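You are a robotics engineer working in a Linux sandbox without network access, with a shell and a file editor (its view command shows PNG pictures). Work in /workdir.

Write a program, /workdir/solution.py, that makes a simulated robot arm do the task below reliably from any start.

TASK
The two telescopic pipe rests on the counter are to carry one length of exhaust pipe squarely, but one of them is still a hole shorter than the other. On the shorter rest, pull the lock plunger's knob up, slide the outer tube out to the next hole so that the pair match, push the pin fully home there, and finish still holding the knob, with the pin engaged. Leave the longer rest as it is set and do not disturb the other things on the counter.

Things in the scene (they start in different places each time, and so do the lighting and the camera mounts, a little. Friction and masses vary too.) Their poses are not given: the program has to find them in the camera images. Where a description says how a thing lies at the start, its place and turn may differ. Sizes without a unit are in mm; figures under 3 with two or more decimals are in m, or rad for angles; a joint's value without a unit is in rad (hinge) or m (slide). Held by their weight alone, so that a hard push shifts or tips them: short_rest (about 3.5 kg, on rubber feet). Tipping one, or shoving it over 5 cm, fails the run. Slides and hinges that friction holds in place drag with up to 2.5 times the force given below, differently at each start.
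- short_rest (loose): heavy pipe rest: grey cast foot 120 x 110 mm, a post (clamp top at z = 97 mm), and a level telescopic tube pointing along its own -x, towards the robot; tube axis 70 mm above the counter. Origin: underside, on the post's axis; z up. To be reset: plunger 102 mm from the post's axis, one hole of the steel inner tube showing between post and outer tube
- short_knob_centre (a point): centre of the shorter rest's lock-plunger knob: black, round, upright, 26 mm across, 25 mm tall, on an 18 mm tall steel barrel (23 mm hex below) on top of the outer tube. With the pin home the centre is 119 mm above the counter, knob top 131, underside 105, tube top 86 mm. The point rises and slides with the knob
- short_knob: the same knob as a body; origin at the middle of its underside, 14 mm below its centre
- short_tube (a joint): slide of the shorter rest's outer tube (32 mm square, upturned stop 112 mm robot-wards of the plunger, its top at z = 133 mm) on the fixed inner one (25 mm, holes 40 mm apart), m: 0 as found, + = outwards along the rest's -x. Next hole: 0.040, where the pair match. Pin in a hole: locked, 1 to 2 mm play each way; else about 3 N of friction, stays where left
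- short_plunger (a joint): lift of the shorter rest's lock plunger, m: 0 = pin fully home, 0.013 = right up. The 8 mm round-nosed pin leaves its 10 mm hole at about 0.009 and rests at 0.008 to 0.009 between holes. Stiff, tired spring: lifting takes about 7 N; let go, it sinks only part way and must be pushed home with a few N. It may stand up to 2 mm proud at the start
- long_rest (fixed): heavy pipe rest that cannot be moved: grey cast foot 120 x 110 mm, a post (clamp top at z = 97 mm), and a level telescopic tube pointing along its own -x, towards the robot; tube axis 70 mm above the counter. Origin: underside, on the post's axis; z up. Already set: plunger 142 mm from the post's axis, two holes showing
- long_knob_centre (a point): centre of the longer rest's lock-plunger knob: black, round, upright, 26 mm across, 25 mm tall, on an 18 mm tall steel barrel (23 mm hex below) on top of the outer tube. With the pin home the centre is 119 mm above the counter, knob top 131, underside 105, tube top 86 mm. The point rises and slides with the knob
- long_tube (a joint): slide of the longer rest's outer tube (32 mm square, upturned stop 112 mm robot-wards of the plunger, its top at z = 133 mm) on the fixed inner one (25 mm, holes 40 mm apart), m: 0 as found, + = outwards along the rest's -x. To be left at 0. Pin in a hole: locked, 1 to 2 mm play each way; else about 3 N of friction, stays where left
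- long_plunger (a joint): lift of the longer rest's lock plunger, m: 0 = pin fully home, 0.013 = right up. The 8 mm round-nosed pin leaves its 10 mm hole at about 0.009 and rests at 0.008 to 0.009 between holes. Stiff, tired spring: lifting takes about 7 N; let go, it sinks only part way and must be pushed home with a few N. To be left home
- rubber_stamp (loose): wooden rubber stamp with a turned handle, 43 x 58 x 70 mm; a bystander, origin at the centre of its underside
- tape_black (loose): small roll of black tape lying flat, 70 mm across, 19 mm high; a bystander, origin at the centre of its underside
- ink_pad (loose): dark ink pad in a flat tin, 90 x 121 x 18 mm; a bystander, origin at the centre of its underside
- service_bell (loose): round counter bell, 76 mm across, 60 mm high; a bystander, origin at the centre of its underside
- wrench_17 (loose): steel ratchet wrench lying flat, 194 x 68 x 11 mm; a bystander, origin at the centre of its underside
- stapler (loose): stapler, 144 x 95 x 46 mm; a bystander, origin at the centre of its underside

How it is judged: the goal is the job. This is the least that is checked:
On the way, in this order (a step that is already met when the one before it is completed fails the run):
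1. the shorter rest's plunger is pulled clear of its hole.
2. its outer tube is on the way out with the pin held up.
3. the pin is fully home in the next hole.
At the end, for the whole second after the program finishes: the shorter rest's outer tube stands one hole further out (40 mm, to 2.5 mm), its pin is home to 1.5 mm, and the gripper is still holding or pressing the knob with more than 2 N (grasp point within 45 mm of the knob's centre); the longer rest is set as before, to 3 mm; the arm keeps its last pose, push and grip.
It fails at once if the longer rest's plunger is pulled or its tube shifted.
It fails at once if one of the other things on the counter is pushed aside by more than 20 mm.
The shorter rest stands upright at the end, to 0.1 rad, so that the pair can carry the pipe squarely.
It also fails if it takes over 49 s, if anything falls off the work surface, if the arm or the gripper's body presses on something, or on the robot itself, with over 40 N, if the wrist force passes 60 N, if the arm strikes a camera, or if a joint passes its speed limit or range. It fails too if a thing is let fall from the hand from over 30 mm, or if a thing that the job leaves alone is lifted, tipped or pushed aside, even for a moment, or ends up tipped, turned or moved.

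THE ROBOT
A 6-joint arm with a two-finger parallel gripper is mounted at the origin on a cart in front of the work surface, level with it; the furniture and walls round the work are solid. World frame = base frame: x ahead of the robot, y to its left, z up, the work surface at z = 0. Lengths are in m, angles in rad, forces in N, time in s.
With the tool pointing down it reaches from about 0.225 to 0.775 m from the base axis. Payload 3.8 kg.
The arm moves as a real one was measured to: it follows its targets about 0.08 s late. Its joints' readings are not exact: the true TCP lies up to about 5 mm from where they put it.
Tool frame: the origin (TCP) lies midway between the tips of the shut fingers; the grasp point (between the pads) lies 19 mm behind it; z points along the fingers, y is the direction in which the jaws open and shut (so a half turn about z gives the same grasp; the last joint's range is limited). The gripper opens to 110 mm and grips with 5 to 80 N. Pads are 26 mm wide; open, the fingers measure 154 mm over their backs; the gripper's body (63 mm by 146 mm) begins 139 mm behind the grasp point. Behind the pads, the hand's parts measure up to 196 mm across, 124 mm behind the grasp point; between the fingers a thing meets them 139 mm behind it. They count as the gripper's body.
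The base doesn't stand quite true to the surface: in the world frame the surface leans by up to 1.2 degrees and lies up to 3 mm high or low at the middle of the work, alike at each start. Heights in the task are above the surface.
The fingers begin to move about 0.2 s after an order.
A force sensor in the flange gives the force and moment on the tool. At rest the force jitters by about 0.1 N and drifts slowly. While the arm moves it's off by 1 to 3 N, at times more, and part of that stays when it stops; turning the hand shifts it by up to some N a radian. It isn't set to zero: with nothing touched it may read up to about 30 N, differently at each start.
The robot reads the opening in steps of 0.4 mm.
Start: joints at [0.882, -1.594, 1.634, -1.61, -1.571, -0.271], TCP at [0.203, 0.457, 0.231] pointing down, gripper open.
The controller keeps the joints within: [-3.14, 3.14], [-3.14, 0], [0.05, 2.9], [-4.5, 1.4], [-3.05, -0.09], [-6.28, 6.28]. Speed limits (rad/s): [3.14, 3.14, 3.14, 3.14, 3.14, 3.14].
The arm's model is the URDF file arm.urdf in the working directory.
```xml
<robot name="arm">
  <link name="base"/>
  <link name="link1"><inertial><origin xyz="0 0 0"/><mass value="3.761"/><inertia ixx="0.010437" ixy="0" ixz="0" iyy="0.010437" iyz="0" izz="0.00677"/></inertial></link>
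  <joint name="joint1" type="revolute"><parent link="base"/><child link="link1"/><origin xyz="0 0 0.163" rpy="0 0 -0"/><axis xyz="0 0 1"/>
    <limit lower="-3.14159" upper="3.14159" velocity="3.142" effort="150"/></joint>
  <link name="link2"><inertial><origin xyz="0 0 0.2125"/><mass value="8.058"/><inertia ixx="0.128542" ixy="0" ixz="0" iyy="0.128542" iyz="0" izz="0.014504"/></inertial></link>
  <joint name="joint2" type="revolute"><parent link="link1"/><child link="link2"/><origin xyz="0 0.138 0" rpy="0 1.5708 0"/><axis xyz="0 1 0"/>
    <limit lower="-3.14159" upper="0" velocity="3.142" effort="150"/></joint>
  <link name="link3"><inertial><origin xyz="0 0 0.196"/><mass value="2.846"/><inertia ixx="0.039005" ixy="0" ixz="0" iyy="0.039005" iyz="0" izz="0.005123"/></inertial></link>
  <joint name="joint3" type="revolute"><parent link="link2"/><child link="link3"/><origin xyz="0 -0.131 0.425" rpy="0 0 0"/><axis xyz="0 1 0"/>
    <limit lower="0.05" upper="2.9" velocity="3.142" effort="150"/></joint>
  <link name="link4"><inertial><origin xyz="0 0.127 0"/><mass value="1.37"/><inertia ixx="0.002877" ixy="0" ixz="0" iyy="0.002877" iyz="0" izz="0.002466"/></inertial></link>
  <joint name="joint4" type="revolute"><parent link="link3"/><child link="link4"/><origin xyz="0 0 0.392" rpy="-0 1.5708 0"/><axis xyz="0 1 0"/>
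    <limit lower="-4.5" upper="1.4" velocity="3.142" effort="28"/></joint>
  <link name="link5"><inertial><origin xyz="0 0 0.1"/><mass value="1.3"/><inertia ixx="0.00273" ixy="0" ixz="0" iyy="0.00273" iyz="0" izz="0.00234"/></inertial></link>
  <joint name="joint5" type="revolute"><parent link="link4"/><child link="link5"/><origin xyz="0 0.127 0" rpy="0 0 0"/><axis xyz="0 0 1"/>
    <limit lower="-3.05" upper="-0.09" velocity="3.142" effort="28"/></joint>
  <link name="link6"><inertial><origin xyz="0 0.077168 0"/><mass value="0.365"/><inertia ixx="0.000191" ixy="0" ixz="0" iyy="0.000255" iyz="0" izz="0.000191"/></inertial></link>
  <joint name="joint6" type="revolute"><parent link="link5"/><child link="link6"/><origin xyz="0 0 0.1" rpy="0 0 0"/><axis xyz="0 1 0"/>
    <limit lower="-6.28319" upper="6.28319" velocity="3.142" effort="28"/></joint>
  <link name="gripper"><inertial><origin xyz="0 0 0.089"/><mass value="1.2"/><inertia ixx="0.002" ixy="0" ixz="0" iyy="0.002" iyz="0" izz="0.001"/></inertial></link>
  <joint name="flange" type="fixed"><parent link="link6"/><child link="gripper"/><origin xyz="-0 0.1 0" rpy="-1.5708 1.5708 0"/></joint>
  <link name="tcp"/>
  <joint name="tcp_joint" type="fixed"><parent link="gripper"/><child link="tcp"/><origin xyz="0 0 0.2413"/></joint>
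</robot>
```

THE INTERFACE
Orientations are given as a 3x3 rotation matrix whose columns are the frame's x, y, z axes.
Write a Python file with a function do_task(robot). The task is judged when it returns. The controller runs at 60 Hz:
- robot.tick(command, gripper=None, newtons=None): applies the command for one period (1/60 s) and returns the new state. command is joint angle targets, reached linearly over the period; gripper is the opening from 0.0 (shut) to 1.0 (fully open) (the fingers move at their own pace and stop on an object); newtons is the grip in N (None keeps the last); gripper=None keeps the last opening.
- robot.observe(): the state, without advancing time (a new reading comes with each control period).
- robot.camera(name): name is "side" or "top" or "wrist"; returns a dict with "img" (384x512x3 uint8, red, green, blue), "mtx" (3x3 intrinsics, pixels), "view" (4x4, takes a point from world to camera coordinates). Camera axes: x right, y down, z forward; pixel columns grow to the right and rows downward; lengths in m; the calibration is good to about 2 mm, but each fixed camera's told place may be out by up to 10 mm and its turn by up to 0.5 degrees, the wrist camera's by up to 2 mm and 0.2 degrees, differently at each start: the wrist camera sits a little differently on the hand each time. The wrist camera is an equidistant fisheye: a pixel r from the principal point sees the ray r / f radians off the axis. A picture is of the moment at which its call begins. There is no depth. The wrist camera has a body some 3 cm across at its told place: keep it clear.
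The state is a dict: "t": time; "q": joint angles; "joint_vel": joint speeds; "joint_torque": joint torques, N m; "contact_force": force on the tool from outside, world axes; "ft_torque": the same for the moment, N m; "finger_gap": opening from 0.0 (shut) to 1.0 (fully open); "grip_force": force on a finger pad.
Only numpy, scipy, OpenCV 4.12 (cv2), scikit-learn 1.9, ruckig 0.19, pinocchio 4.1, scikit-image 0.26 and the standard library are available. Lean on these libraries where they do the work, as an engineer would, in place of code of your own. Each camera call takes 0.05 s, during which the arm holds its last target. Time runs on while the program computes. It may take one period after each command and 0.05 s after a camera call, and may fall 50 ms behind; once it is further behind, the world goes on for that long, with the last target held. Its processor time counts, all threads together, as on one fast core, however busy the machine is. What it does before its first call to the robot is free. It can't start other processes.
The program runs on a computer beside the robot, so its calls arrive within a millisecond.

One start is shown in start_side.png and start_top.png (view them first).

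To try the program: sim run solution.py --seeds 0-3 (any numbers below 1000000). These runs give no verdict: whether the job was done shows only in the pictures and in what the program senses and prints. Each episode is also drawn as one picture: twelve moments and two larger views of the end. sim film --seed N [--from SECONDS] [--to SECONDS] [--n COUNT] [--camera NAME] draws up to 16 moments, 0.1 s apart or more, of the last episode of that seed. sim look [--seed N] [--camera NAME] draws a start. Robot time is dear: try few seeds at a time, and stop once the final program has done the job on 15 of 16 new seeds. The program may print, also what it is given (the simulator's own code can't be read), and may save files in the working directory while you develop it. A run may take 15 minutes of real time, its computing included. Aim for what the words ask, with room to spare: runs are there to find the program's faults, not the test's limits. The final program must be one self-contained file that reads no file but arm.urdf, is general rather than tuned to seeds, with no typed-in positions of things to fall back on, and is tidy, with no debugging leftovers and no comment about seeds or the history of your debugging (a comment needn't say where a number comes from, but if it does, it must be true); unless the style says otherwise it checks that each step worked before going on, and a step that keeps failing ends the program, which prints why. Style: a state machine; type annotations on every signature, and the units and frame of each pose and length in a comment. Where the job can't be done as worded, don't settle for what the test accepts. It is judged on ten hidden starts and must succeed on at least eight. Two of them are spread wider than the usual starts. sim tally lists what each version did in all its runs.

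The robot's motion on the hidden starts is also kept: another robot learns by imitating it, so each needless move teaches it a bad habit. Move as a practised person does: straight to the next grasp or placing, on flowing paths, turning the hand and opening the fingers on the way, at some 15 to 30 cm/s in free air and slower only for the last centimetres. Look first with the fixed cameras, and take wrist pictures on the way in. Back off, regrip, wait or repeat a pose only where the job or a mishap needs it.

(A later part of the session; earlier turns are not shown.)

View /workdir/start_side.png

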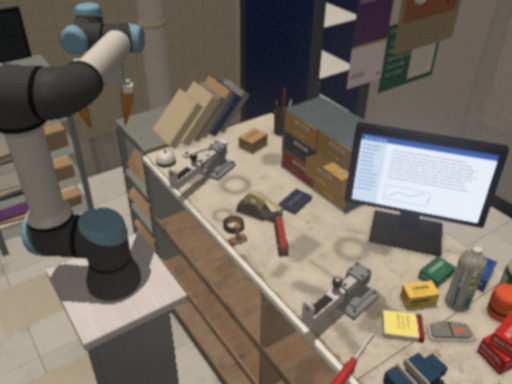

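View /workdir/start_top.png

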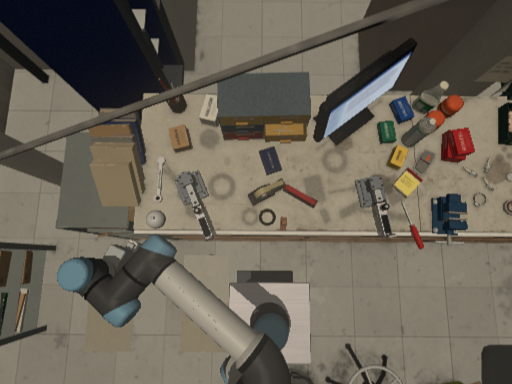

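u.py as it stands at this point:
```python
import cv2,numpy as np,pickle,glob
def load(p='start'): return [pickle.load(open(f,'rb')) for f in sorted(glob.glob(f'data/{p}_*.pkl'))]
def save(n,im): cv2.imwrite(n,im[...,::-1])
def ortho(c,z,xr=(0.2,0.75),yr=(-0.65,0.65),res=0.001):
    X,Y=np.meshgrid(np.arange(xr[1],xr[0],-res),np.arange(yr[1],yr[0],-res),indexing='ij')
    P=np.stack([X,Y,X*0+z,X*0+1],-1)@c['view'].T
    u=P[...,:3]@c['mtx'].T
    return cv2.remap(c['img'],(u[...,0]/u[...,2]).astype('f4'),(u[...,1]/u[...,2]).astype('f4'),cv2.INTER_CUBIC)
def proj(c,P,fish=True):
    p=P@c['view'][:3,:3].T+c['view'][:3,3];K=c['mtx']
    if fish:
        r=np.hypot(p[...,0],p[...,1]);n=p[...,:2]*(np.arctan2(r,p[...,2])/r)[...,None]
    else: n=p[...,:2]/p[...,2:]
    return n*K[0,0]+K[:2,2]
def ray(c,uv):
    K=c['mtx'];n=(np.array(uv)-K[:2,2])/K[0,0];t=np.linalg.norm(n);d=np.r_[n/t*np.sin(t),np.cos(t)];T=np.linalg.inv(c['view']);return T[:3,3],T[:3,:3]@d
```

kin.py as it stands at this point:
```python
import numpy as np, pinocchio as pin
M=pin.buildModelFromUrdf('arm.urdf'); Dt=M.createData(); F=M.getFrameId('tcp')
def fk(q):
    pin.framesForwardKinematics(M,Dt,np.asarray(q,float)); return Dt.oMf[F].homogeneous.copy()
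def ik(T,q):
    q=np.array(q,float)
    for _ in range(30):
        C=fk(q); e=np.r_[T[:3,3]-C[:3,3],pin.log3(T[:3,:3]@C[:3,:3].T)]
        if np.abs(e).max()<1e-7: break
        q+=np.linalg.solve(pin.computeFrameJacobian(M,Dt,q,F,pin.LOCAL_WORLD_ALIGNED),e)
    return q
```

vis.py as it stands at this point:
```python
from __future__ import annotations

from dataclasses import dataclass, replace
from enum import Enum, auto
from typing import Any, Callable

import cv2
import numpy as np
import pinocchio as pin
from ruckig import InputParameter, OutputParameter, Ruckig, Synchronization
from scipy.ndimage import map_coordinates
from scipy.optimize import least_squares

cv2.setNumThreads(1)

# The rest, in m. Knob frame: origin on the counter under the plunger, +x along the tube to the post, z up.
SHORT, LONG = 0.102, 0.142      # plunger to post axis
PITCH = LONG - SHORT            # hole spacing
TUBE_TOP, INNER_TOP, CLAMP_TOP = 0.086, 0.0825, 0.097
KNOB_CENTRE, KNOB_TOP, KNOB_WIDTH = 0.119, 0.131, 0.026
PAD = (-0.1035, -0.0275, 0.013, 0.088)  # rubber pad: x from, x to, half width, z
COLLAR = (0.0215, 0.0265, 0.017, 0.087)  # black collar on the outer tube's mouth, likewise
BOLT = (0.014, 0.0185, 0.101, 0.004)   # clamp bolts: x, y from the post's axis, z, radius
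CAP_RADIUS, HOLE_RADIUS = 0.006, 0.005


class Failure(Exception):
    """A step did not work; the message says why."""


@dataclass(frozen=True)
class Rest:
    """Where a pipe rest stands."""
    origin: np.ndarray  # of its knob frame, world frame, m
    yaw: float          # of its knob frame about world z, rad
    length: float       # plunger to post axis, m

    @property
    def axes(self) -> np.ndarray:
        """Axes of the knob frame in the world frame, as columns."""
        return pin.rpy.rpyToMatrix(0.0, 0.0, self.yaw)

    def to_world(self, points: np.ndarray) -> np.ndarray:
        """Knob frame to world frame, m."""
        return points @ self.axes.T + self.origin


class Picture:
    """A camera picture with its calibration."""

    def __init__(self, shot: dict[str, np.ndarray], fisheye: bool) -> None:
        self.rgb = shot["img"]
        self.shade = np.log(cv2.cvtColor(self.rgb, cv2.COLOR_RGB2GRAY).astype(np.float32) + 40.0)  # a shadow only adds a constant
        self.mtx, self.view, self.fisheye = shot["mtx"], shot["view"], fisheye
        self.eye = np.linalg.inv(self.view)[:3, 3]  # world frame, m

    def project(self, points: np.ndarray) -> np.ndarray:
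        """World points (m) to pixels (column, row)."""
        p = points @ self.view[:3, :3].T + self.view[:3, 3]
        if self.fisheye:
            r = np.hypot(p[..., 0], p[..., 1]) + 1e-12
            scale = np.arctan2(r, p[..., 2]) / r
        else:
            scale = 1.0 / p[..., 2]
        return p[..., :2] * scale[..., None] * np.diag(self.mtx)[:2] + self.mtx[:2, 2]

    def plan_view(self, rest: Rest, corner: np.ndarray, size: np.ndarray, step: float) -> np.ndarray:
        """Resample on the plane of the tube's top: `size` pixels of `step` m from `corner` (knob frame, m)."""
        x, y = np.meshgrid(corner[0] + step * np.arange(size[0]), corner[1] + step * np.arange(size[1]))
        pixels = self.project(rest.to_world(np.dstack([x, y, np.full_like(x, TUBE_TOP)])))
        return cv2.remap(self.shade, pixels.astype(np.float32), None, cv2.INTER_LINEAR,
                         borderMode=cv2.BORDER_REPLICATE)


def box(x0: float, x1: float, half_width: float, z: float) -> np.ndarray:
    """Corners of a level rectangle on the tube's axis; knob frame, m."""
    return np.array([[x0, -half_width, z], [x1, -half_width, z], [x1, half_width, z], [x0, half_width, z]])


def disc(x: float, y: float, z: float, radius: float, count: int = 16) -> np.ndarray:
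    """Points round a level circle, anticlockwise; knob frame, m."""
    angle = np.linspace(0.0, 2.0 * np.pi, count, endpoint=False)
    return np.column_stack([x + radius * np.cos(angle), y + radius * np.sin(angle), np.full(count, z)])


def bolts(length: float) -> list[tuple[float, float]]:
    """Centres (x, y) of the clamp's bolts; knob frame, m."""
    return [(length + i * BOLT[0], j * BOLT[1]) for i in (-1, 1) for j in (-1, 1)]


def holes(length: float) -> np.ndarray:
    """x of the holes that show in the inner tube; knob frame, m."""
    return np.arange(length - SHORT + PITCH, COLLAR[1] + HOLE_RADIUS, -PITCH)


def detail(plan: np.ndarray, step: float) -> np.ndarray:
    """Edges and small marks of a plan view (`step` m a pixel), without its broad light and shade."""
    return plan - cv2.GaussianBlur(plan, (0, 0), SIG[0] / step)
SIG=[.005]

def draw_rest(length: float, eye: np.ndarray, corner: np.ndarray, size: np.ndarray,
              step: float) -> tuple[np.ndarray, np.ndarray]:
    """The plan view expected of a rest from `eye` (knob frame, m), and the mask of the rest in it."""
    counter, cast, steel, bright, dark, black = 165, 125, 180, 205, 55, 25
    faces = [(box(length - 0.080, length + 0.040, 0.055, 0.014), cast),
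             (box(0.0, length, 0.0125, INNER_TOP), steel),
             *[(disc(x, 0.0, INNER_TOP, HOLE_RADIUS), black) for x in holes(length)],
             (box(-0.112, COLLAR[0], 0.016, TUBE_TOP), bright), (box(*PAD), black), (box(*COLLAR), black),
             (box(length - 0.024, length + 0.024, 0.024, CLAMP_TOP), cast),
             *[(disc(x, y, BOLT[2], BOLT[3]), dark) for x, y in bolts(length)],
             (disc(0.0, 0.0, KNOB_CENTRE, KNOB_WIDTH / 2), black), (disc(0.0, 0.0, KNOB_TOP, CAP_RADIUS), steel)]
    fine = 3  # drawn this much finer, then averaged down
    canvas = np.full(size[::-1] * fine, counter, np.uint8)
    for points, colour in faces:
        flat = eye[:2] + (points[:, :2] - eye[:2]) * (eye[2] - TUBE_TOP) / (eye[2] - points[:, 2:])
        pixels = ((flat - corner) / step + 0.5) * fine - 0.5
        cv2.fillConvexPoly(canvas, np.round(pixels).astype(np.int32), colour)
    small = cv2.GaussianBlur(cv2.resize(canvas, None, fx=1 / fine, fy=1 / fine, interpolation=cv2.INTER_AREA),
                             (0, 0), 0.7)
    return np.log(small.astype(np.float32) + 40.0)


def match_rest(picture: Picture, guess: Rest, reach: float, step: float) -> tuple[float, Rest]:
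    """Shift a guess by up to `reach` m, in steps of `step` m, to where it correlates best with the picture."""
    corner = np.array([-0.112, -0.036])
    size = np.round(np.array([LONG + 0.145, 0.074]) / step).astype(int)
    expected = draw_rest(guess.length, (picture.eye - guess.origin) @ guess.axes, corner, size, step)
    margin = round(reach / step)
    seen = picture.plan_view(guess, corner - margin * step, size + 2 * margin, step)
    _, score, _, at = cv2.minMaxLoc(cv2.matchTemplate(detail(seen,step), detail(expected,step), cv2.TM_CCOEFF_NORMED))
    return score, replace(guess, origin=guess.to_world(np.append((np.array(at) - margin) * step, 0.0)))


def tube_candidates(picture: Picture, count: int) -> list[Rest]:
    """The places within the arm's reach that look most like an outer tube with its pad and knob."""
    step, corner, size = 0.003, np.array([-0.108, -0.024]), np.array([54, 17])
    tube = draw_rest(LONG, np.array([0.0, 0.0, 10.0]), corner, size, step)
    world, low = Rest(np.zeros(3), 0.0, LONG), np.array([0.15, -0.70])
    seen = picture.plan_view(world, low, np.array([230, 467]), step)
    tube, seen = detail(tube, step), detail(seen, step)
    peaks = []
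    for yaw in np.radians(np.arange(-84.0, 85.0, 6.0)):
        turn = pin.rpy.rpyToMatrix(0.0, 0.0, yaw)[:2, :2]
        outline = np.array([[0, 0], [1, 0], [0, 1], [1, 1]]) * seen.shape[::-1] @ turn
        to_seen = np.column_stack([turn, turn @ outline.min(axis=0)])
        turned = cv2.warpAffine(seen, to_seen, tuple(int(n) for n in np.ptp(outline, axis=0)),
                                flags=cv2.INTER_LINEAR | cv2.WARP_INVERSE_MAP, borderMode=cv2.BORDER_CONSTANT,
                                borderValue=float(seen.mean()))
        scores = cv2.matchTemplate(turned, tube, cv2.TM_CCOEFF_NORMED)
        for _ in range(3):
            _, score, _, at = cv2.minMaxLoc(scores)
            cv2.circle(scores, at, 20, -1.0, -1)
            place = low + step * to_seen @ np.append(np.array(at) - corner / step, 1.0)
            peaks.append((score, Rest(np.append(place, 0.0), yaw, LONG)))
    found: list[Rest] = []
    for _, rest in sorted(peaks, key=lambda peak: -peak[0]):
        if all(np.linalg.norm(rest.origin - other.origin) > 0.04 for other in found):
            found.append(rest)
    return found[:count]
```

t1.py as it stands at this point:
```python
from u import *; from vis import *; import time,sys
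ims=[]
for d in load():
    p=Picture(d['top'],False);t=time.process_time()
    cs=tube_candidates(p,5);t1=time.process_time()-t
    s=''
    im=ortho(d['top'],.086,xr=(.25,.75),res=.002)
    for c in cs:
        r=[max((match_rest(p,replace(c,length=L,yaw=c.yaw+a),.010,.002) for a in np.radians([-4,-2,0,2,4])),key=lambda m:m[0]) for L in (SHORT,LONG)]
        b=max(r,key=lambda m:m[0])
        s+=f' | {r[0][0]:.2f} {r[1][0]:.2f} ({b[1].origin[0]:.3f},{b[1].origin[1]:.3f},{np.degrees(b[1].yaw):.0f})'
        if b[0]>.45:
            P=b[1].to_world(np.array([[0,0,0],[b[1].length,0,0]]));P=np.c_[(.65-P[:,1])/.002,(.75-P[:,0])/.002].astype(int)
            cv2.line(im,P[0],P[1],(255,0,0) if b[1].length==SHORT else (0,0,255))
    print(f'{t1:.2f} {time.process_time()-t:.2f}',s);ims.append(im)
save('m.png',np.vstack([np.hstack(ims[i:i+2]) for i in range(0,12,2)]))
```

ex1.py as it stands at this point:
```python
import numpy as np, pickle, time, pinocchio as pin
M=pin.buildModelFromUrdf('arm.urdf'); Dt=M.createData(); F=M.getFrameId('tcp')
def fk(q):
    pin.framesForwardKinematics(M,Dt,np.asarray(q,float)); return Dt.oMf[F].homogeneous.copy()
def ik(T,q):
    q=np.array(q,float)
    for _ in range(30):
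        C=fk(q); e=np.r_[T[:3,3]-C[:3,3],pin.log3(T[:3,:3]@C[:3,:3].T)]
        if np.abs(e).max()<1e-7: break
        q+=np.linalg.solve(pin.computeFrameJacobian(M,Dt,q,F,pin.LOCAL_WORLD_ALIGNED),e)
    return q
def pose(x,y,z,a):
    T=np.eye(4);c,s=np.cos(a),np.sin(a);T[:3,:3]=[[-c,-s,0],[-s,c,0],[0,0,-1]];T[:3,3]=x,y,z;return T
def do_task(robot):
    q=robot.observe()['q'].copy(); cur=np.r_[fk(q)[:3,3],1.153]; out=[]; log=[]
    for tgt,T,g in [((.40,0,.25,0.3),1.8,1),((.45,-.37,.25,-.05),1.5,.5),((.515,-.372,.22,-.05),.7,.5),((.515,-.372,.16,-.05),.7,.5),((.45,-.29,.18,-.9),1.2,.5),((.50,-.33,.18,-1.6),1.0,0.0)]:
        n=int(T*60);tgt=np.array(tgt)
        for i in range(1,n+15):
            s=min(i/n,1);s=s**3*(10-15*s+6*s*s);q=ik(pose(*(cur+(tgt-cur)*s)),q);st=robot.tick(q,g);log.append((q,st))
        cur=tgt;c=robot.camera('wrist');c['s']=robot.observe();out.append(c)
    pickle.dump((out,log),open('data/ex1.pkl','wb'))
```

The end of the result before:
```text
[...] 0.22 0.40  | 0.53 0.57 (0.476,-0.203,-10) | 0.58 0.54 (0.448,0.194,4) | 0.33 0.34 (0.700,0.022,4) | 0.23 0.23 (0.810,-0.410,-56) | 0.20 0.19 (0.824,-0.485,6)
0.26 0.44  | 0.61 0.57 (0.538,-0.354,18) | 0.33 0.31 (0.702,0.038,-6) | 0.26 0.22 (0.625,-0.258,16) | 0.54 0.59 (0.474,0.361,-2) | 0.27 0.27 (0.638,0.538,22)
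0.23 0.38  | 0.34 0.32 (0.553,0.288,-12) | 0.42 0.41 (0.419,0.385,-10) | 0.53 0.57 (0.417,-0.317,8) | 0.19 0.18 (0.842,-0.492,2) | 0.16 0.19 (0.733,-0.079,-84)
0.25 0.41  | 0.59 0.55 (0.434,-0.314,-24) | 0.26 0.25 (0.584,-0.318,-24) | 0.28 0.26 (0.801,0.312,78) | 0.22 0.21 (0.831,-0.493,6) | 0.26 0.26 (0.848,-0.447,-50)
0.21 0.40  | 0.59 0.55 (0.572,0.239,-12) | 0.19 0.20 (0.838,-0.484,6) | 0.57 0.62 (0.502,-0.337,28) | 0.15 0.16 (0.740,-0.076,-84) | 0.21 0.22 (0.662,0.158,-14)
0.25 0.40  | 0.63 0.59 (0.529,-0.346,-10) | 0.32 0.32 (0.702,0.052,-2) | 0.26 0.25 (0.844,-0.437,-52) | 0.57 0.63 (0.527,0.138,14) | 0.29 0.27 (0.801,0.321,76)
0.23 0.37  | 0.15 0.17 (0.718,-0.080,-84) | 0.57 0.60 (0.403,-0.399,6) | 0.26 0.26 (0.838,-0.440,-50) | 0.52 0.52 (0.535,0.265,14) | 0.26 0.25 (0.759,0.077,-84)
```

```bash
cd /workdir; python - <<'E'
s=open('vis.py').read()
a=s.index('def match_rest')
s=s[:a]+'''def match_rest(picture: Picture, guess: Rest, span: tuple[float, float], reach: float,
               step: float) -> tuple[float, Rest]:
    """Shift a guess by up to `reach` m, in steps of `step` m, to where its part between the two x of `span`
    (knob frame, m) correlates best with the picture. Returns the correlation too."""
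    corner = np.array([span[0], -0.030])
    size = np.round((np.array([span[1], 0.030]) - corner) / step).astype(int) + 1
    expected = draw_rest(guess.length, (picture.eye - guess.origin) @ guess.axes, corner, size, step)
    blur = SIG[1] * np.linalg.norm(picture.eye - guess.origin) / picture.mtx[0, 0] / step
    expected = cv2.GaussianBlur(expected, (0, 0), blur)
    margin = round(reach / step)
    seen = picture.plan_view(guess, corner - margin * step, size + 2 * margin, step)
    scores = cv2.matchTemplate(detail(seen, step), detail(expected, step), cv2.TM_CCOEFF_NORMED)
    _, score, _, at = cv2.minMaxLoc(scores)
    return score, replace(guess, origin=guess.to_world(np.append((np.array(at) - margin) * step, 0.0)))

OUTER=(-0.112,0.066); POST=(0.055,0.175)
def tube_candidates(picture,count):
    peaks=[match_rest(picture,Rest(np.array([.5,y,0]),yaw,LONG),OUTER,.2,.004) for y in (-.35,0,.35) for yaw in np.radians(np.arange(-72,73,6))]
    found=[]
    for sc, rest in sorted(peaks, key=lambda peak: -peak[0]):
        if all(np.linalg.norm(rest.origin - other.origin) > 0.06 for _,other in found):
            found.append((sc,rest))
    return found[:count]
'''
s=s.replace('SIG=[.005]','SIG=[.008,.6]')
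s=s.replace('''small = cv2.GaussianBlur(cv2.resize(canvas, None, fx=1 / fine, fy=1 / fine, interpolation=cv2.INTER_AREA),
                             (0, 0), 0.7)''','small = cv2.resize(canvas, None, fx=1 / fine, fy=1 / fine, interpolation=cv2.INTER_AREA)')
open('vis.py','w').write(s)
E
cat > t1.py <<'E'
from u import *; from vis import *; import time,sys,vis
for sig in (.005,.008,.014):
  vis.SIG[0]=sig;print(sig)
  for d in load():
    p=Picture(d['top'],False);t=time.process_time()
    cs=tube_candidates(p,3);t1=time.process_time()-t
    s=''
    for sc,c in cs:
        b=max((match_rest(p,replace(c,yaw=c.yaw+a),OUTER,.008,.002) for a in np.radians([-4,-2,0,2,4])),key=lambda m:m[0])
        r=[match_rest(p,replace(b[1],length=L),POST,.004,.002)[0] for L in (SHORT,LONG)]
        s+=f' | {sc:.2f} {b[0]:.2f} S{r[0]:.2f} L{r[1]:.2f} ({b[1].origin[0]:.3f},{b[1].origin[1]:.3f},{np.degrees(b[1].yaw):.0f})'
    print(f'{t1:.2f} {time.process_time()-t:.2f}',s)
E
python t1.py
```

```text
0.005
0.56 0.63  | 0.69 0.71 S0.23 L0.59 (0.460,0.310,-6) | 0.62 0.73 S0.57 L0.19 (0.516,-0.374,-2) | 0.37 0.37 S0.11 L0.10 (0.447,0.440,24)
0.36 0.43  | 0.62 0.76 S0.48 L0.15 (0.434,-0.293,-18) | 0.51 0.61 S0.14 L0.53 (0.545,0.253,-40) | 0.34 0.31 S0.12 L0.09 (0.535,-0.043,62)
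0.37 0.44  | 0.53 0.73 S0.54 L0.25 (0.438,0.246,40) | 0.53 0.66 S0.18 L0.56 (0.389,-0.265,-10) | 0.39 0.49 S0.01 L0.19 (0.701,0.001,4)
0.57 0.64  | 0.56 0.61 S0.26 L0.54 (0.472,-0.350,-28) | 0.52 0.65 S0.38 L0.13 (0.454,0.252,-2) | 0.35 0.35 S0.20 L0.02 (0.693,-0.020,4)
0.36 0.43  | 0.55 0.63 S0.50 L0.15 (0.523,-0.358,4) | 0.53 0.66 S0.14 L0.51 (0.481,0.240,10) | 0.37 0.36 S-0.06 L0.08 (0.511,-0.035,-60)
0.40 0.48  | 0.60 0.68 S0.45 L0.20 (0.448,0.194,4) | 0.49 0.68 S0.17 L0.50 (0.477,-0.203,-10) | 0.40 0.36 S0.11 L0.05 (0.672,0.016,0)
0.45 0.49  | 0.58 0.67 S0.48 L0.25 (0.538,-0.357,18) | 0.57 0.66 S0.24 L0.54 (0.474,0.362,-2) | 0.43 0.35 S0.06 L0.07 (0.667,0.041,-8)
0.25 0.29  | 0.50 0.56 S0.42 L0.17 (0.419,0.382,-14) | 0.48 0.63 S0.24 L0.55 (0.418,-0.316,8) | 0.34 0.34 S0.15 L0.08 (0.546,-0.020,60)
0.33 0.39  | 0.59 0.65 S0.44 L0.17 (0.433,-0.314,-24) | 0.54 0.68 S0.22 L0.61 (0.457,0.288,28) | 0.39 0.35 S0.04 L0.09 (0.687,0.027,14)
0.53 0.60  | 0.59 0.65 S0.24 L0.59 (0.502,-0.337,28) | 0.53 0.68 S0.36 L0.14 (0.573,0.240,-12) | 0.37 0.33 S0.08 L0.08 (0.691,0.038,4)
0.37 0.43  | 0.64 0.66 S0.45 L0.20 (0.529,-0.348,-12) | 0.56 0.71 S0.20 L0.62 (0.526,0.139,14) | 0.42 0.45 S0.14 L0.14 (0.702,0.052,-2)
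0.30 0.33  | 0.59 0.68 S0.20 L0.61 (0.404,-0.398,8) | 0.53 0.67 S0.37 L0.18 (0.534,0.265,16) | 0.39 0.42 S0.02 L0.12 (0.694,0.026,4)
0.008
0.24 0.29  | 0.72 0.74 S0.27 L0.59 (0.460,0.310,-6) | 0.69 0.75 S0.56 L0.20 (0.516,-0.374,-2) | 0.44 0.44 S0.01 L0.19 (0.598,0.159,6)
0.28 0.32  | 0.69 0.79 S0.49 L0.18 (0.434,-0.293,-18) | 0.59 0.67 S0.19 L0.55 (0.543,0.255,-40) | 0.42 0.45 S0.08 L0.02 (0.704,0.271,-74)
0.23 0.27  | 0.61 0.76 S0.53 L0.25 (0.438,0.246,40) | 0.60 0.71 S0.23 L0.55 (0.389,-0.265,-10) | 0.48 0.51 S0.06 L0.04 (0.682,0.302,-74)
0.23 0.28  | 0.57 0.63 S0.29 L0.52 (0.472,-0.350,-28) | 0.56 0.67 S0.39 L0.16 (0.454,0.252,-2) | 0.44 0.44 S-0.04 L0.22 (0.593,0.153,6)
0.30 0.34  | 0.60 0.68 S0.47 L0.18 (0.523,-0.358,4) | 0.58 0.70 S0.17 L0.49 (0.481,0.240,10) | 0.42 0.46 S0.04 L0.03 (0.592,-0.175,12)
0.26 0.31  | 0.71 0.76 S0.48 L0.21 (0.448,0.194,4) | 0.54 0.71 S0.25 L0.49 (0.477,-0.203,-10) | 0.42 0.47 S0.01 L-0.01 (0.455,-0.361,-64)
0.28 0.32  | 0.61 0.68 S0.48 L0.29 (0.538,-0.357,18) | 0.60 0.69 S0.29 L0.52 (0.474,0.362,-2) | 0.49 0.48 S0.13 L0.04 (0.693,-0.000,-6)
0.24 0.28  | 0.55 0.66 S0.25 L0.52 (0.419,-0.316,8) | 0.51 0.58 S0.38 L0.20 (0.419,0.382,-14) | 0.43 0.43 S-0.01 L0.06 (0.596,0.164,8)
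0.23 0.27  | 0.62 0.68 S0.46 L0.21 (0.433,-0.314,-24) | 0.60 0.72 S0.29 L0.60 (0.457,0.288,28) | 0.44 0.38 S0.13 L0.09 (0.685,0.026,14)
0.21 0.25  | 0.62 0.67 S0.27 L0.57 (0.502,-0.337,28) | 0.59 0.71 S0.36 L0.17 (0.573,0.240,-12) | 0.46 0.47 S0.11 L-0.01 (0.698,0.290,-74)
0.23 0.27  | 0.67 0.69 S0.51 L0.20 (0.529,-0.346,-10) | 0.64 0.74 S0.27 L0.62 (0.526,0.139,14) | 0.49 0.47 S0.02 L0.10 (0.702,0.056,0)
0.24 0.28  | 0.64 0.72 S0.27 L0.61 (0.404,-0.398,8) | 0.58 0.70 S0.38 L0.20 (0.534,0.265,16) | 0.44 0.47 S-0.03 L0.06 (0.694,0.026,4)
0.014
0.33 0.39  | 0.75 0.78 S0.33 L0.60 (0.460,0.310,-6) | 0.73 0.79 S0.57 L0.26 (0.514,-0.374,-2) | 0.60 0.63 S0.02 L0.03 (0.703,0.283,-72)
0.23 0.28  | 0.75 0.83 S0.54 L0.27 (0.434,-0.293,-18) | 0.71 0.78 S0.23 L0.55 (0.542,0.253,-40) | 0.55 0.58 S0.04 L0.01 (0.699,0.289,-76)
0.26 0.31  | 0.71 0.83 S0.56 L0.28 (0.437,0.245,40) | 0.68 0.76 S0.34 L0.58 (0.387,-0.265,-10) | 0.65 0.67 S-0.01 L0.06 (0.682,0.300,-74)
0.27 0.32  | 0.61 0.68 S0.30 L0.53 (0.472,-0.350,-28) | 0.61 0.70 S0.46 L0.23 (0.454,0.252,-2) | 0.56 0.55 S-0.17 L0.28 (0.591,0.146,2)
0.25 0.29  | 0.68 0.77 S0.20 L0.48 (0.481,0.240,10) | 0.64 0.72 S0.45 L0.25 (0.523,-0.358,4) | 0.58 0.62 S-0.01 L-0.05 (0.681,0.285,-76)
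0.25 0.29  | 0.81 0.85 S0.55 L0.25 (0.448,0.194,6) | 0.61 0.74 S0.36 L0.53 (0.476,-0.204,-10) | 0.59 0.61 S-0.04 L0.05 (0.690,0.284,-74)
0.25 0.29  | 0.65 0.72 S0.33 L0.53 (0.474,0.362,-2) | 0.63 0.65 S0.02 L0.00 (0.687,0.285,-76) | 0.63 0.71 S0.52 L0.35 (0.538,-0.357,18)
0.23 0.27  | 0.60 0.69 S0.31 L0.51 (0.419,-0.316,8) | 0.59 0.61 S0.07 L0.09 (0.696,0.290,-72) | 0.54 0.52 S0.20 L0.14 (0.504,-0.081,62)
0.26 0.31  | 0.70 0.73 S0.51 L0.28 (0.433,-0.314,-24) | 0.70 0.78 S0.34 L0.60 (0.457,0.288,28) | 0.59 0.61 S-0.02 L0.06 (0.692,0.282,-74)
0.24 0.30  | 0.67 0.71 S0.30 L0.55 (0.502,-0.337,28) | 0.65 0.74 S0.41 L0.22 (0.573,0.240,-12) | 0.65 0.66 S0.07 L0.10 (0.703,0.290,-72)
0.25 0.29  | 0.74 0.81 S0.32 L0.63 (0.526,0.139,14) | 0.69 0.73 S0.57 L0.28 (0.529,-0.346,-10) | 0.60 0.62 S-0.05 L-0.00 (0.690,0.290,-76)
0.26 0.30  | 0.72 0.78 S0.35 L0.62 (0.404,-0.398,8) | 0.65 0.75 S0.35 L0.26 (0.534,0.265,16) | 0.59 0.59 S0.07 L0.05 (0.631,-0.445,52)
```

```bash
cd /workdir; sed -i 's/SIG=\[.008,.6\]/SIG=[.005,.6]/' vis.py; cat >> vis.py <<'E'

def find_edges(image, pixels, ahead, reach):
    normals = ahead - pixels
    normals /= np.linalg.norm(normals, axis=1, keepdims=True)
    along = np.arange(-reach - 0.5, reach + 0.6, 0.25)
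    line = pixels[:, None] + along[:, None] * normals[:, None]
    profile = map_coordinates(image, [line[..., 1], line[..., 0]], order=1, mode="nearest")
    rise = np.maximum(profile[:, 4:] - profile[:, :-4], 0.0)
    along = along[2:-2]
    peak = along[rise.argmax(axis=1)]
    weight = rise ** 2 * (np.abs(along - peak[:, None]) < 1.3)
    shift = (weight * along).sum(axis=1) / (weight.sum(axis=1) + 1e-12)
    return pixels + shift[:, None] * normals, normals, rise.max(axis=1)

def rest_edges(length):
    pts, nrm, lab = [], [], []
    def ring(x,y,z,r,sign,n,name):
        p=disc(x,y,z,r,n); pts.append(p); nrm.append(sign*(p-[x,y,z])/r); lab.extend([name]*n)
    def line(a,b,nn,n,name):
        pts.append(np.linspace(a,b,n)); nrm.append(np.tile(nn,(n,1))); lab.extend([name]*n)
    ring(0,0,KNOB_TOP,CAP_RADIUS,-1,24,'cap')
    for x in holes(length): ring(x,0,INNER_TOP,HOLE_RADIUS,1,16,'hole')
    for x,y in bolts(length): ring(x,y,BOLT[2],BOLT[3],1,10,'bolt')
    x0,x1,w,z=PAD
    for s in (-1,1): line((x0+.003,s*w,z),(x1-.012,s*w,z),(0,s,0),16,'padside')
    line((x0,-.01,z),(x0,.01,z),(-1,0,0),8,'padend')
    line((COLLAR[0],-.012,COLLAR[3]),(COLLAR[0],.012,COLLAR[3]),(-1,0,0),8,'collar')
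    return np.vstack(pts),np.vstack(nrm),np.array(lab)

def fit_rest(picture, guess, dbg=None):
    pts,nrm,lab=rest_edges(guess.length)
    pivot=np.array([0,0,KNOB_CENTRE]); cap=lab=='cap'; post=(lab=='hole')|(lab=='bolt')
    def place(v,P):
        P=P-pivot+np.outer(post,[v[6],0,0])+np.outer(cap,[0,0,v[7]])
        return picture.project(guess.to_world(P@pin.exp3(v[3:6]).T+pivot+v[:3]))
    spread=np.array([.02,.02,.01,.015,.015,.1,.002,.001])
    v=np.zeros(8)
    for reach in (4,2.5,1.5):
        found,n,st=find_edges(picture.shade,place(v,pts),place(v,pts+.001*nrm),reach)
        ok=st>.08
        f=lambda v:np.r_[(((place(v,pts)-found)*n).sum(1))[ok]/.3,v/spread]
        v=least_squares(f,v,x_scale=spread,loss='cauchy' if reach<3 else 'soft_l1',max_nfev=8).x
    r=((place(v,pts)-found)*n).sum(1)
    if dbg is not None: dbg.update(v=v,r=r,lab=lab,ok=ok,px=place(v,pts),found=found,n=n,st=st)
    return (ok&(abs(r)<.6)).mean(), Rest(guess.to_world(v[:3]),guess.yaw+v[5],guess.length+v[6])
E
cat > t2.py <<'E'
from u import *; from vis import *; from kin import *; import time,vis
np.set_printoptions(precision=2,suppress=True,linewidth=200)
o,l=pickle.load(open('data/ex1.pkl','rb'))
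ims=[];V=[]
for c in o[1:]:
    t=time.process_time();p=Picture(c,True);g=Rest(np.array([.516,-.374,0]),np.radians(-2),SHORT)
    sc,g=match_rest(p,g,(-.112,.135),.03,.0015);t1=time.process_time()-t
    D={};q,r=fit_rest(p,g,D);V.append((p,D))
    print(f'{t1:.3f} {time.process_time()-t:.3f} {sc:.2f} {q:.2f}',r.origin*1e3,np.degrees(r.yaw).round(2),D['v'][3:]*1e3,{str(k):(round(float(np.median(D['r'][D['lab']==k])),2),round(float(D['r'][D['lab']==k].std()),2)) for k in np.unique(D['lab'])})
    im=cv2.resize(c['img'],None,fx=5,fy=5,interpolation=cv2.INTER_CUBIC)
    for a in D['px']: cv2.circle(im,tuple(np.round((a+.5)*5-.5).astype(int)),1,(255,0,0),-1)
    m=(D['px'].mean(0)*5).astype(int);ims.append(cv2.getRectSubPix(im,(900,1000),tuple(map(float,m))))
save('m.png',np.hstack(ims[2:4]))
for d in load():
    c=d['wrist'];p=Picture(c,True);T=fk(d['s']['q']);im=c['img'].astype('f4');s=(im[...,0]-im[...,2])/(im[...,0]+im[...,2]+10)
    out=[]
    for sg in (-1,1):
        P=np.linspace((-.007,sg*.055*d['s']['finger_gap'],0),(.007,sg*.055*d['s']['finger_gap'],0),15)
        W=lambda P:p.project(P@T[:3,:3].T+T[:3,3])
        f,n,st=find_edges(s,W(P),W(P+[0,sg*.001,0]),7);e=((f-W(P))*n).sum(1)*sg/np.linalg.norm(W(P+[0,.001,0])-W(P),axis=1);out+=[np.median(e),e.std(),st.min()]
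    print(np.array(out),round((out[0]+out[3])/2,2),round(out[3]-out[0],2))
E
python t2.py
```

View /workdir/m.png

```text
0.015 0.078 0.82 0.96 [ 510.04 -372.65   -4.43] -1.7 [-1.39  2.6   5.27  1.12 11.63] {'bolt': (0.06, 0.35), 'cap': (-0.04, 0.09), 'collar': (0.07, 0.08), 'hole': (0.12, 0.16), 'padend': (-0.07, 0.08), 'padside': (0.13, 0.13)}
0.013 0.077 0.75 0.86 [ 508.56 -373.42   -2.53] -1.87 [-15.59   3.98   2.26   1.92   3.6 ] {'bolt': (0.34, 0.45), 'cap': (-0.0, 0.08), 'collar': (-0.03, 0.04), 'hole': (0.19, 0.54), 'padend': (0.04, 0.07), 'padside': (0.08, 0.13)}
0.013 0.084 0.69 0.84 [ 508.75 -373.43    0.82] -1.89 [-16.06  -0.21   1.98   1.63   2.07] {'bolt': (0.04, 0.51), 'cap': (-0.07, 0.11), 'collar': (-0.02, 0.07), 'hole': (0.13, 0.59), 'padend': (0.01, 0.06), 'padside': (0.01, 0.11)}
0.013 0.072 0.80 0.88 [ 513.38 -372.29   -2.34] -1.55 [-12.32  -2.02   7.83   0.29   0.28] {'bolt': (-0.24, 0.43), 'cap': (0.09, 0.07), 'collar': (0.04, 0.11), 'hole': (0.15, 0.59), 'padend': (-0.03, 0.14), 'padside': (-0.04, 0.07)}
0.009 0.079 0.76 0.89 [ 513.04 -372.05   -1.92] -1.93 [-14.44  -9.91   1.28   0.01   3.77] {'bolt': (-0.28, 0.32), 'cap': (-0.01, 0.07), 'collar': (0.05, 0.06), 'hole': (0.23, 0.69), 'padend': (-0.02, 0.1), 'padside': (-0.11, 0.13)}
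[-0.82  0.13  0.19  1.12  0.16  0.19] 0.15 1.94
[-0.79  0.13  0.2   0.92  0.16  0.17] 0.07 1.72
[1.1  0.16 0.1  2.75 0.18 0.2 ] 1.93 1.64
[-0.67  0.17  0.19  1.57  0.16  0.2 ] 0.45 2.24
[-0.18  0.16  0.13  0.73  0.16  0.14] 0.27 0.9
[-0.91  0.17  0.27  0.79  0.16  0.21] -0.06 1.71
[-1.38  0.19  0.23  1.35  0.15  0.21] -0.01 2.73
[-0.11  0.16  0.24  2.    0.15  0.2 ] 0.94 2.11
[-0.04  0.17  0.27  2.02  0.18  0.23] 0.99 2.06
[-1.32  0.16  0.1   0.37  0.12  0.09] -0.47 1.69
[1.01 0.17 0.19 2.19 0.15 0.19] 1.6 1.18
[-1.41  0.19  0.2   0.18  0.17  0.18] -0.61 1.59
```

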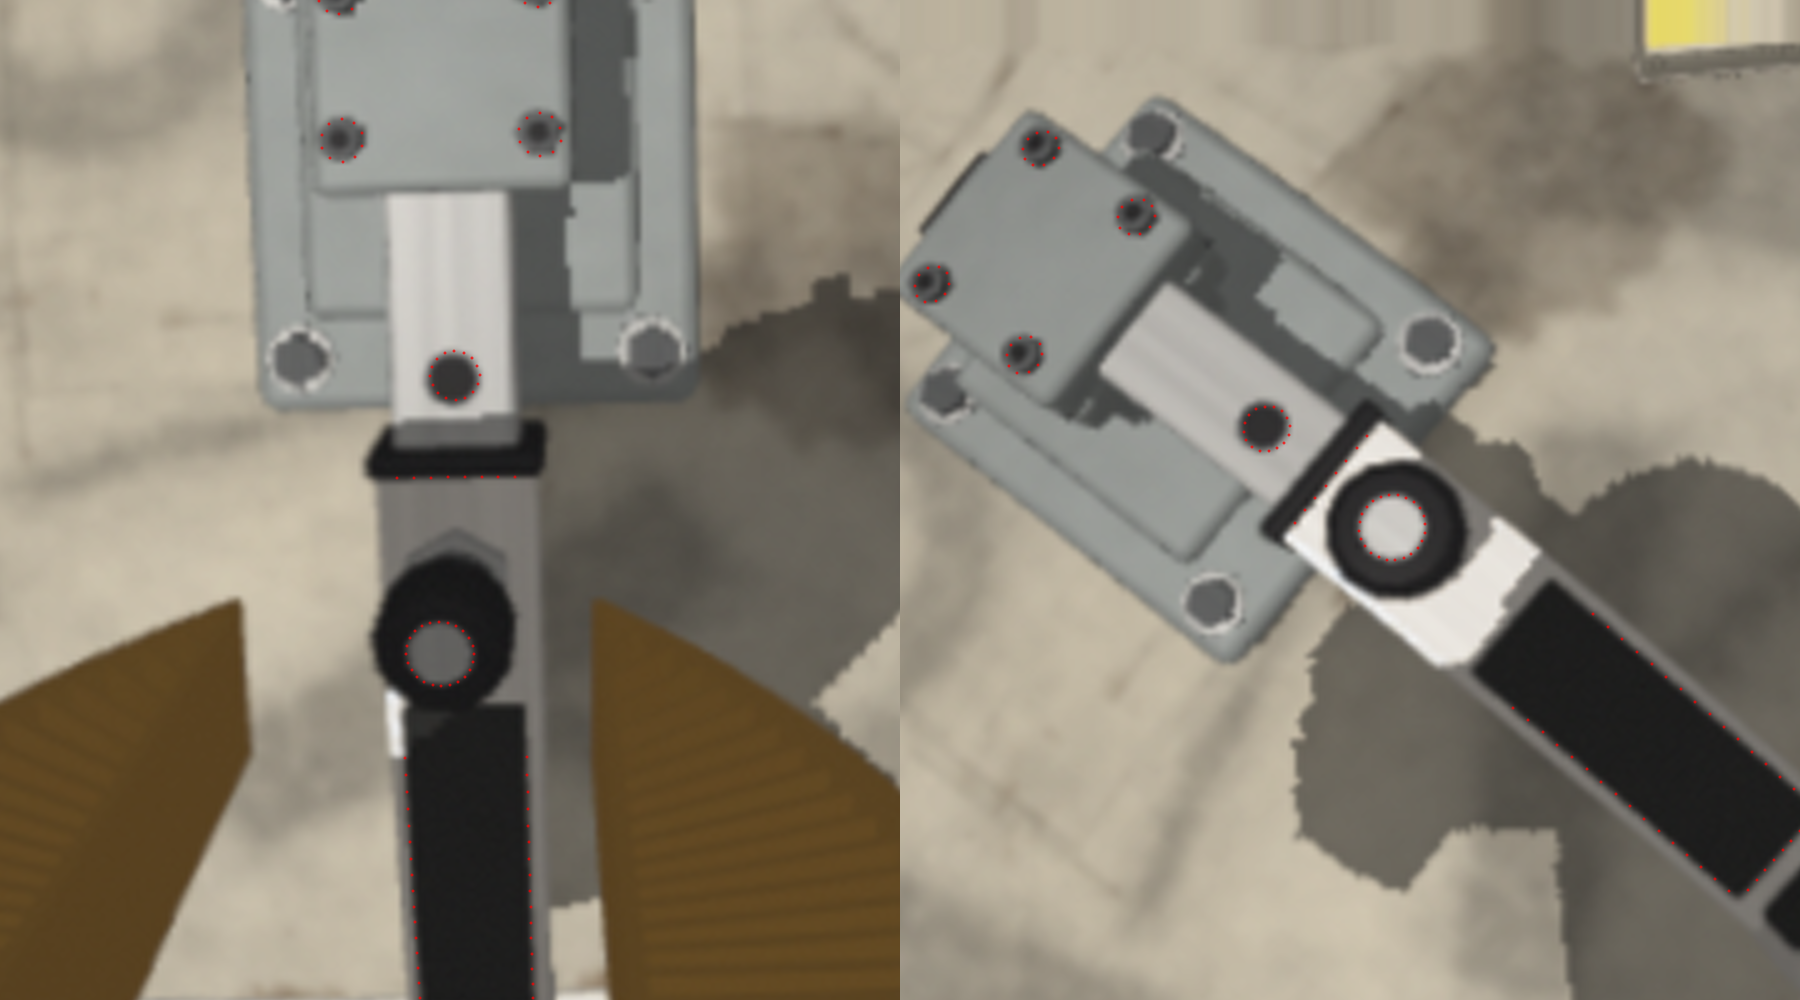

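```bash
cd /workdir; cat > t3.py <<'E'
exec(open('t2.py').read().split("save('m.png'")[0])
names='x y z rx ry rz lift play padx0 padw padz colx bcx bx by bz br hr cr c1 c2 c3 c4 c5 c6'.split()
x0=np.array([510,-372,-2,0,0,-32,1,0,-103.5,13,88,21.5,102,14,18.5,101,4,5,6,0,0,0,0,0,0.])
sp=np.array([99,99,99,20,20,99,1,.5,9,9,1,9,9,9,9,9,9,9,9,1.2,1.2,1.2,2,2,2])
def model(x):
    d=dict(zip(names,x*1e-3));vis.PAD=(d['padx0'],-.0275,d['padw'],d['padz']);vis.COLLAR=(d['colx'],.0265,.017,.0865);vis.BOLT=(d['bx'],d['by'],d['bz'],d['br']);vis.HOLE_RADIUS=d['hr'];vis.CAP_RADIUS=d['cr']
    P,N,lab=rest_edges(SHORT);P[lab=='bolt',0]+=d['bcx']-.102+d['play'];P[lab=='hole',0]+=d['play'];P[lab=='cap',2]+=d['lift']
    return (P-[0,0,.1])@pin.exp3(x[3:6]*1e-3).T+x[:3]*1e-3+[0,0,.1]
def f(x):
    W=model(x);r=[]
    for p,D in V:
        E=pin.SE3(pin.exp3(x[-3:]*1e-3),x[-6:-3]*1e-3).homogeneous
        r.append((((proj({'view':E@p.view,'mtx':p.mtx},W)-D['found'])*D['n']).sum(1))[D['ok']]/.2)
    return np.r_[np.concatenate(r),(x-x0)/sp]
s=least_squares(f,x0,loss='soft_l1');sd=np.sqrt(np.diag(np.linalg.inv(s.jac.T@s.jac)))
for n,a,b in zip(names,s.x,sd):print(n,round(a,2),round(b,2))
print(np.median(abs(s.fun))*.2)
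o,l=pickle.load(open('data/ex1.pkl','rb'))
for i in range(0,200,6): print(i,fk(l[i][0])[:3,3]*1e3,(fk(l[i][1]['q'])[:3,3]-fk(l[i][0])[:3,3])*1e3,l[i][1]['contact_force'],round(l[i][1]['finger_gap'],3))
E
python t3.py
```

```text
0.012 0.070 0.82 0.96 [ 510.04 -372.65   -4.43] -1.7 [-1.39  2.6   5.27  1.12 11.63] {'bolt': (0.06, 0.35), 'cap': (-0.04, 0.09), 'collar': (0.07, 0.08), 'hole': (0.12, 0.16), 'padend': (-0.07, 0.08), 'padside': (0.13, 0.13)}
0.010 0.107 0.75 0.86 [ 508.56 -373.42   -2.53] -1.87 [-15.59   3.98   2.26   1.92   3.6 ] {'bolt': (0.34, 0.45), 'cap': (-0.0, 0.08), 'collar': (-0.03, 0.04), 'hole': (0.19, 0.54), 'padend': (0.04, 0.07), 'padside': (0.08, 0.13)}
0.015 0.087 0.69 0.84 [ 508.75 -373.43    0.82] -1.89 [-16.06  -0.21   1.98   1.63   2.07] {'bolt': (0.04, 0.51), 'cap': (-0.07, 0.11), 'collar': (-0.02, 0.07), 'hole': (0.13, 0.59), 'padend': (0.01, 0.06), 'padside': (0.01, 0.11)}
0.011 0.081 0.80 0.88 [ 513.38 -372.29   -2.34] -1.55 [-12.32  -2.02   7.83   0.29   0.28] {'bolt': (-0.24, 0.43), 'cap': (0.09, 0.07), 'collar': (0.04, 0.11), 'hole': (0.15, 0.59), 'padend': (-0.03, 0.14), 'padside': (-0.04, 0.07)}
0.012 0.068 0.76 0.89 [ 513.04 -372.05   -1.92] -1.93 [-14.44  -9.91   1.28   0.01   3.77] {'bolt': (-0.28, 0.32), 'cap': (-0.01, 0.07), 'collar': (0.05, 0.06), 'hole': (0.23, 0.69), 'padend': (-0.02, 0.1), 'padside': (-0.11, 0.13)}
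x 511.29 0.16
y -374.26 0.05
z 7.07 1.23
rx -15.18 0.94
ry -4.38 5.17
rz -45.99 0.54
lift 0.4 0.26
play 0.13 0.25
padx0 -100.16 0.27
padw 12.6 0.02
padz 89.09 0.66
colx 21.11 0.23
bcx 101.83 0.09
bx 13.92 0.04
by 18.31 0.04
bz 93.7 0.43
br 4.02 0.03
hr 4.77 0.03
cr 5.87 0.02
c1 -1.82 0.17
c2 -0.01 0.35
c3 -0.0 1.17
c4 -1.83 0.58
c5 4.99 0.55
c6 -17.01 0.44
0.11434791570311914
0 [202.87 456.99 231.1 ] [-0.  0. -0.] [  4.66   8.72 -14.57] 0.999
6 [203.35 455.87 231.15] [-0.4   0.97 -0.04] [  4.52   8.97 -14.59] 0.999
12 [205.71 450.39 231.37] [-1.89  4.33 -0.21] [  3.78   9.9  -14.76] 0.999
18 [210.97 438.22 231.88] [-4.12  9.44 -0.48] [  3.86  10.14 -14.12] 0.999
24 [219.61 418.17 232.71] [-6.68 15.46 -0.72] [  3.39  10.11 -14.82] 0.999
30 [231.72 390.11 233.87] [-9.23 21.57 -0.94] [  4.49  10.33 -15.34] 0.999
36 [246.98 354.73 235.33] [-11.51  27.13  -1.11] [  4.02  10.23 -15.15] 0.999
42 [264.81 313.39 237.04] [-13.32  31.66  -1.23] [  4.51   8.84 -14.9 ] 0.999
48 [284.42 267.94 238.92] [-14.53  34.8   -1.31] [  4.37   8.86 -14.05] 0.999
54 [304.85 220.57 240.88] [-15.05  36.3   -1.35] [  6.37   7.71 -16.  ] 0.999
60 [325.12 173.58 242.82] [-14.87  36.06  -1.32] [  8.37   7.79 -14.86] 0.999
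66 [344.24 129.27 244.65] [-13.99  34.03  -1.23] [  7.12   7.56 -14.64] 0.999
72 [361.29  89.73 246.29] [-12.5   30.35  -1.16] [  9.48   6.56 -15.5 ] 0.999
78 [375.55  56.67 247.66] [-10.49  25.31  -0.97] [  7.69   5.6  -15.26] 0.999
84 [386.52  31.24 248.71] [-8.11 19.38 -0.78] [  8.73   5.14 -15.46] 0.999
90 [394.01  13.88 249.43] [-5.56 13.14 -0.58] [  9.67   5.44 -14.69] 0.999
96 [398.22   4.12 249.83] [-3.14  7.3  -0.38] [  9.35   4.99 -14.25] 0.999
102 [399.82   0.42 249.98] [-1.2   2.71 -0.22] [  9.63   5.44 -14.75] 0.999
108 [400.  -0. 250.] [-0.16  0.31 -0.06] [  9.36   5.28 -15.  ] 0.999
114 [400.  -0. 250.] [-0.   -0.03 -0.03] [  9.25   5.64 -14.73] 0.999
120 [400.  -0. 250.] [ 0.   -0.01 -0.01] [  9.17   5.84 -14.72] 0.999
126 [400.08  -0.58 250.  ] [-0.07  0.54 -0.  ] [  9.07   5.99 -14.89] 0.999
132 [400.75  -5.58 250.  ] [-0.54  4.02  0.02] [  8.69   6.69 -14.46] 0.999
138 [402.49 -18.4  250.  ] [-1.33 10.04  0.03] [  8.48   7.02 -15.14] 0.819
144 [405.47 -40.5  250.  ] [-2.23 17.16  0.08] [  8.97   7.41 -14.61] 0.553
150 [409.68 -71.67 250.  ] [-3.08 24.12  0.12] [  9.14   6.66 -14.21] 0.507
156 [ 414.92 -110.42  250.  ] [-3.73 29.91  0.17] [  9.15   6.6  -14.96] 0.499
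162 [ 420.86 -154.33  250.  ] [-4.17 33.84  0.21] [ 10.32   7.32 -15.79] 0.499
168 [ 427.08 -200.4   250.  ] [-4.35 35.43  0.24] [  9.62   4.26 -14.32] 0.499
174 [ 433.16 -245.38  250.  ] [-4.27 34.51  0.22] [ 10.17   4.78 -13.96] 0.499
180 [ 438.67 -286.16  250.  ] [-3.93 31.17  0.16] [  9.71   4.07 -14.32] 0.499
186 [ 443.25 -320.07  250.  ] [-3.35 25.81  0.04] [  9.48   2.82 -15.36] 0.499
192 [ 446.66 -345.28  250.  ] [-2.55 19.05 -0.08] [ 10.31   2.3  -14.02] 0.499
198 [ 448.8  -361.13  250.  ] [-1.68 11.86 -0.2 ] [  9.92   1.32 -14.77] 0.499
```

```bash
cd /workdir; cat > t3.py <<'E'
exec(open('t2.py').read().split("save('m.png'")[0].replace("    print(f","    0 and print(f"))
names='lift play padx0 padw padz colx bcx bx by bz br hr cr'.split();n=len(names)
x0=np.r_[[1,0,-103.5,13,88,21.5,102,14,18.5,101,4,5,6],np.tile([510,-372,-2,0,0,-32],5)].astype(float)
sp=np.r_[[1,.3,9,9,1,9,.1,9,9,9,9,9,9],np.tile([99,99,99,20,20,99],5)]
def model(x):
    d=dict(zip(names,x*1e-3));vis.PAD=(d['padx0'],-.0275,d['padw'],d['padz']);vis.COLLAR=(d['colx'],.0265,.017,.0865);vis.BOLT=(d['bx'],d['by'],d['bz'],d['br']);vis.HOLE_RADIUS=d['hr'];vis.CAP_RADIUS=d['cr']
    P,N,lab=rest_edges(SHORT);P[lab=='bolt',0]+=d['bcx']-.102+d['play'];P[lab=='hole',0]+=d['play'];P[lab=='cap',2]+=d['lift']
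    return P
def f(x):
    P=model(x);r=[]
    for (p,D),v in zip(V,x[n:].reshape(5,6)*1e-3):
        W=(P-[0,0,.119])@pin.exp3(v[3:]).T+v[:3]+[0,0,.119]
        r.append((((p.project(W)-D['found'])*D['n']).sum(1))[D['ok']]/.2)
    return np.r_[np.concatenate(r),(x-x0)/sp]
s=least_squares(f,x0,loss='soft_l1');sd=np.sqrt(np.diag(np.linalg.inv(s.jac.T@s.jac)))
for nn,a,b in zip(names,s.x,sd):print(nn,round(a,2),round(b,2))
print(s.x[n:].reshape(5,6));print(np.median(abs(s.fun))*.2)
E
python t3.py
```

```text
lift 2.25 0.53
play 0.11 0.24
padx0 -100.21 0.55
padw 12.62 0.05
padz 88.48 0.69
colx 21.08 0.21
bcx 101.98 0.1
bx 13.97 0.05
by 18.38 0.05
bz 92.99 0.44
br 4.02 0.03
hr 4.77 0.03
cr 5.83 0.03
[[ 510.26 -372.9     6.74  -10.44   -0.97  -27.64]
 [ 510.65 -373.92    6.35  -11.49    7.72  -29.27]
 [ 510.77 -373.92    6.93   -9.16   10.51  -28.84]
 [ 512.17 -372.09    7.35  -13.28   -6.79  -27.41]
 [ 511.9  -373.06    7.58   -8.48   -8.42  -27.53]]
0.08548619574445193
```

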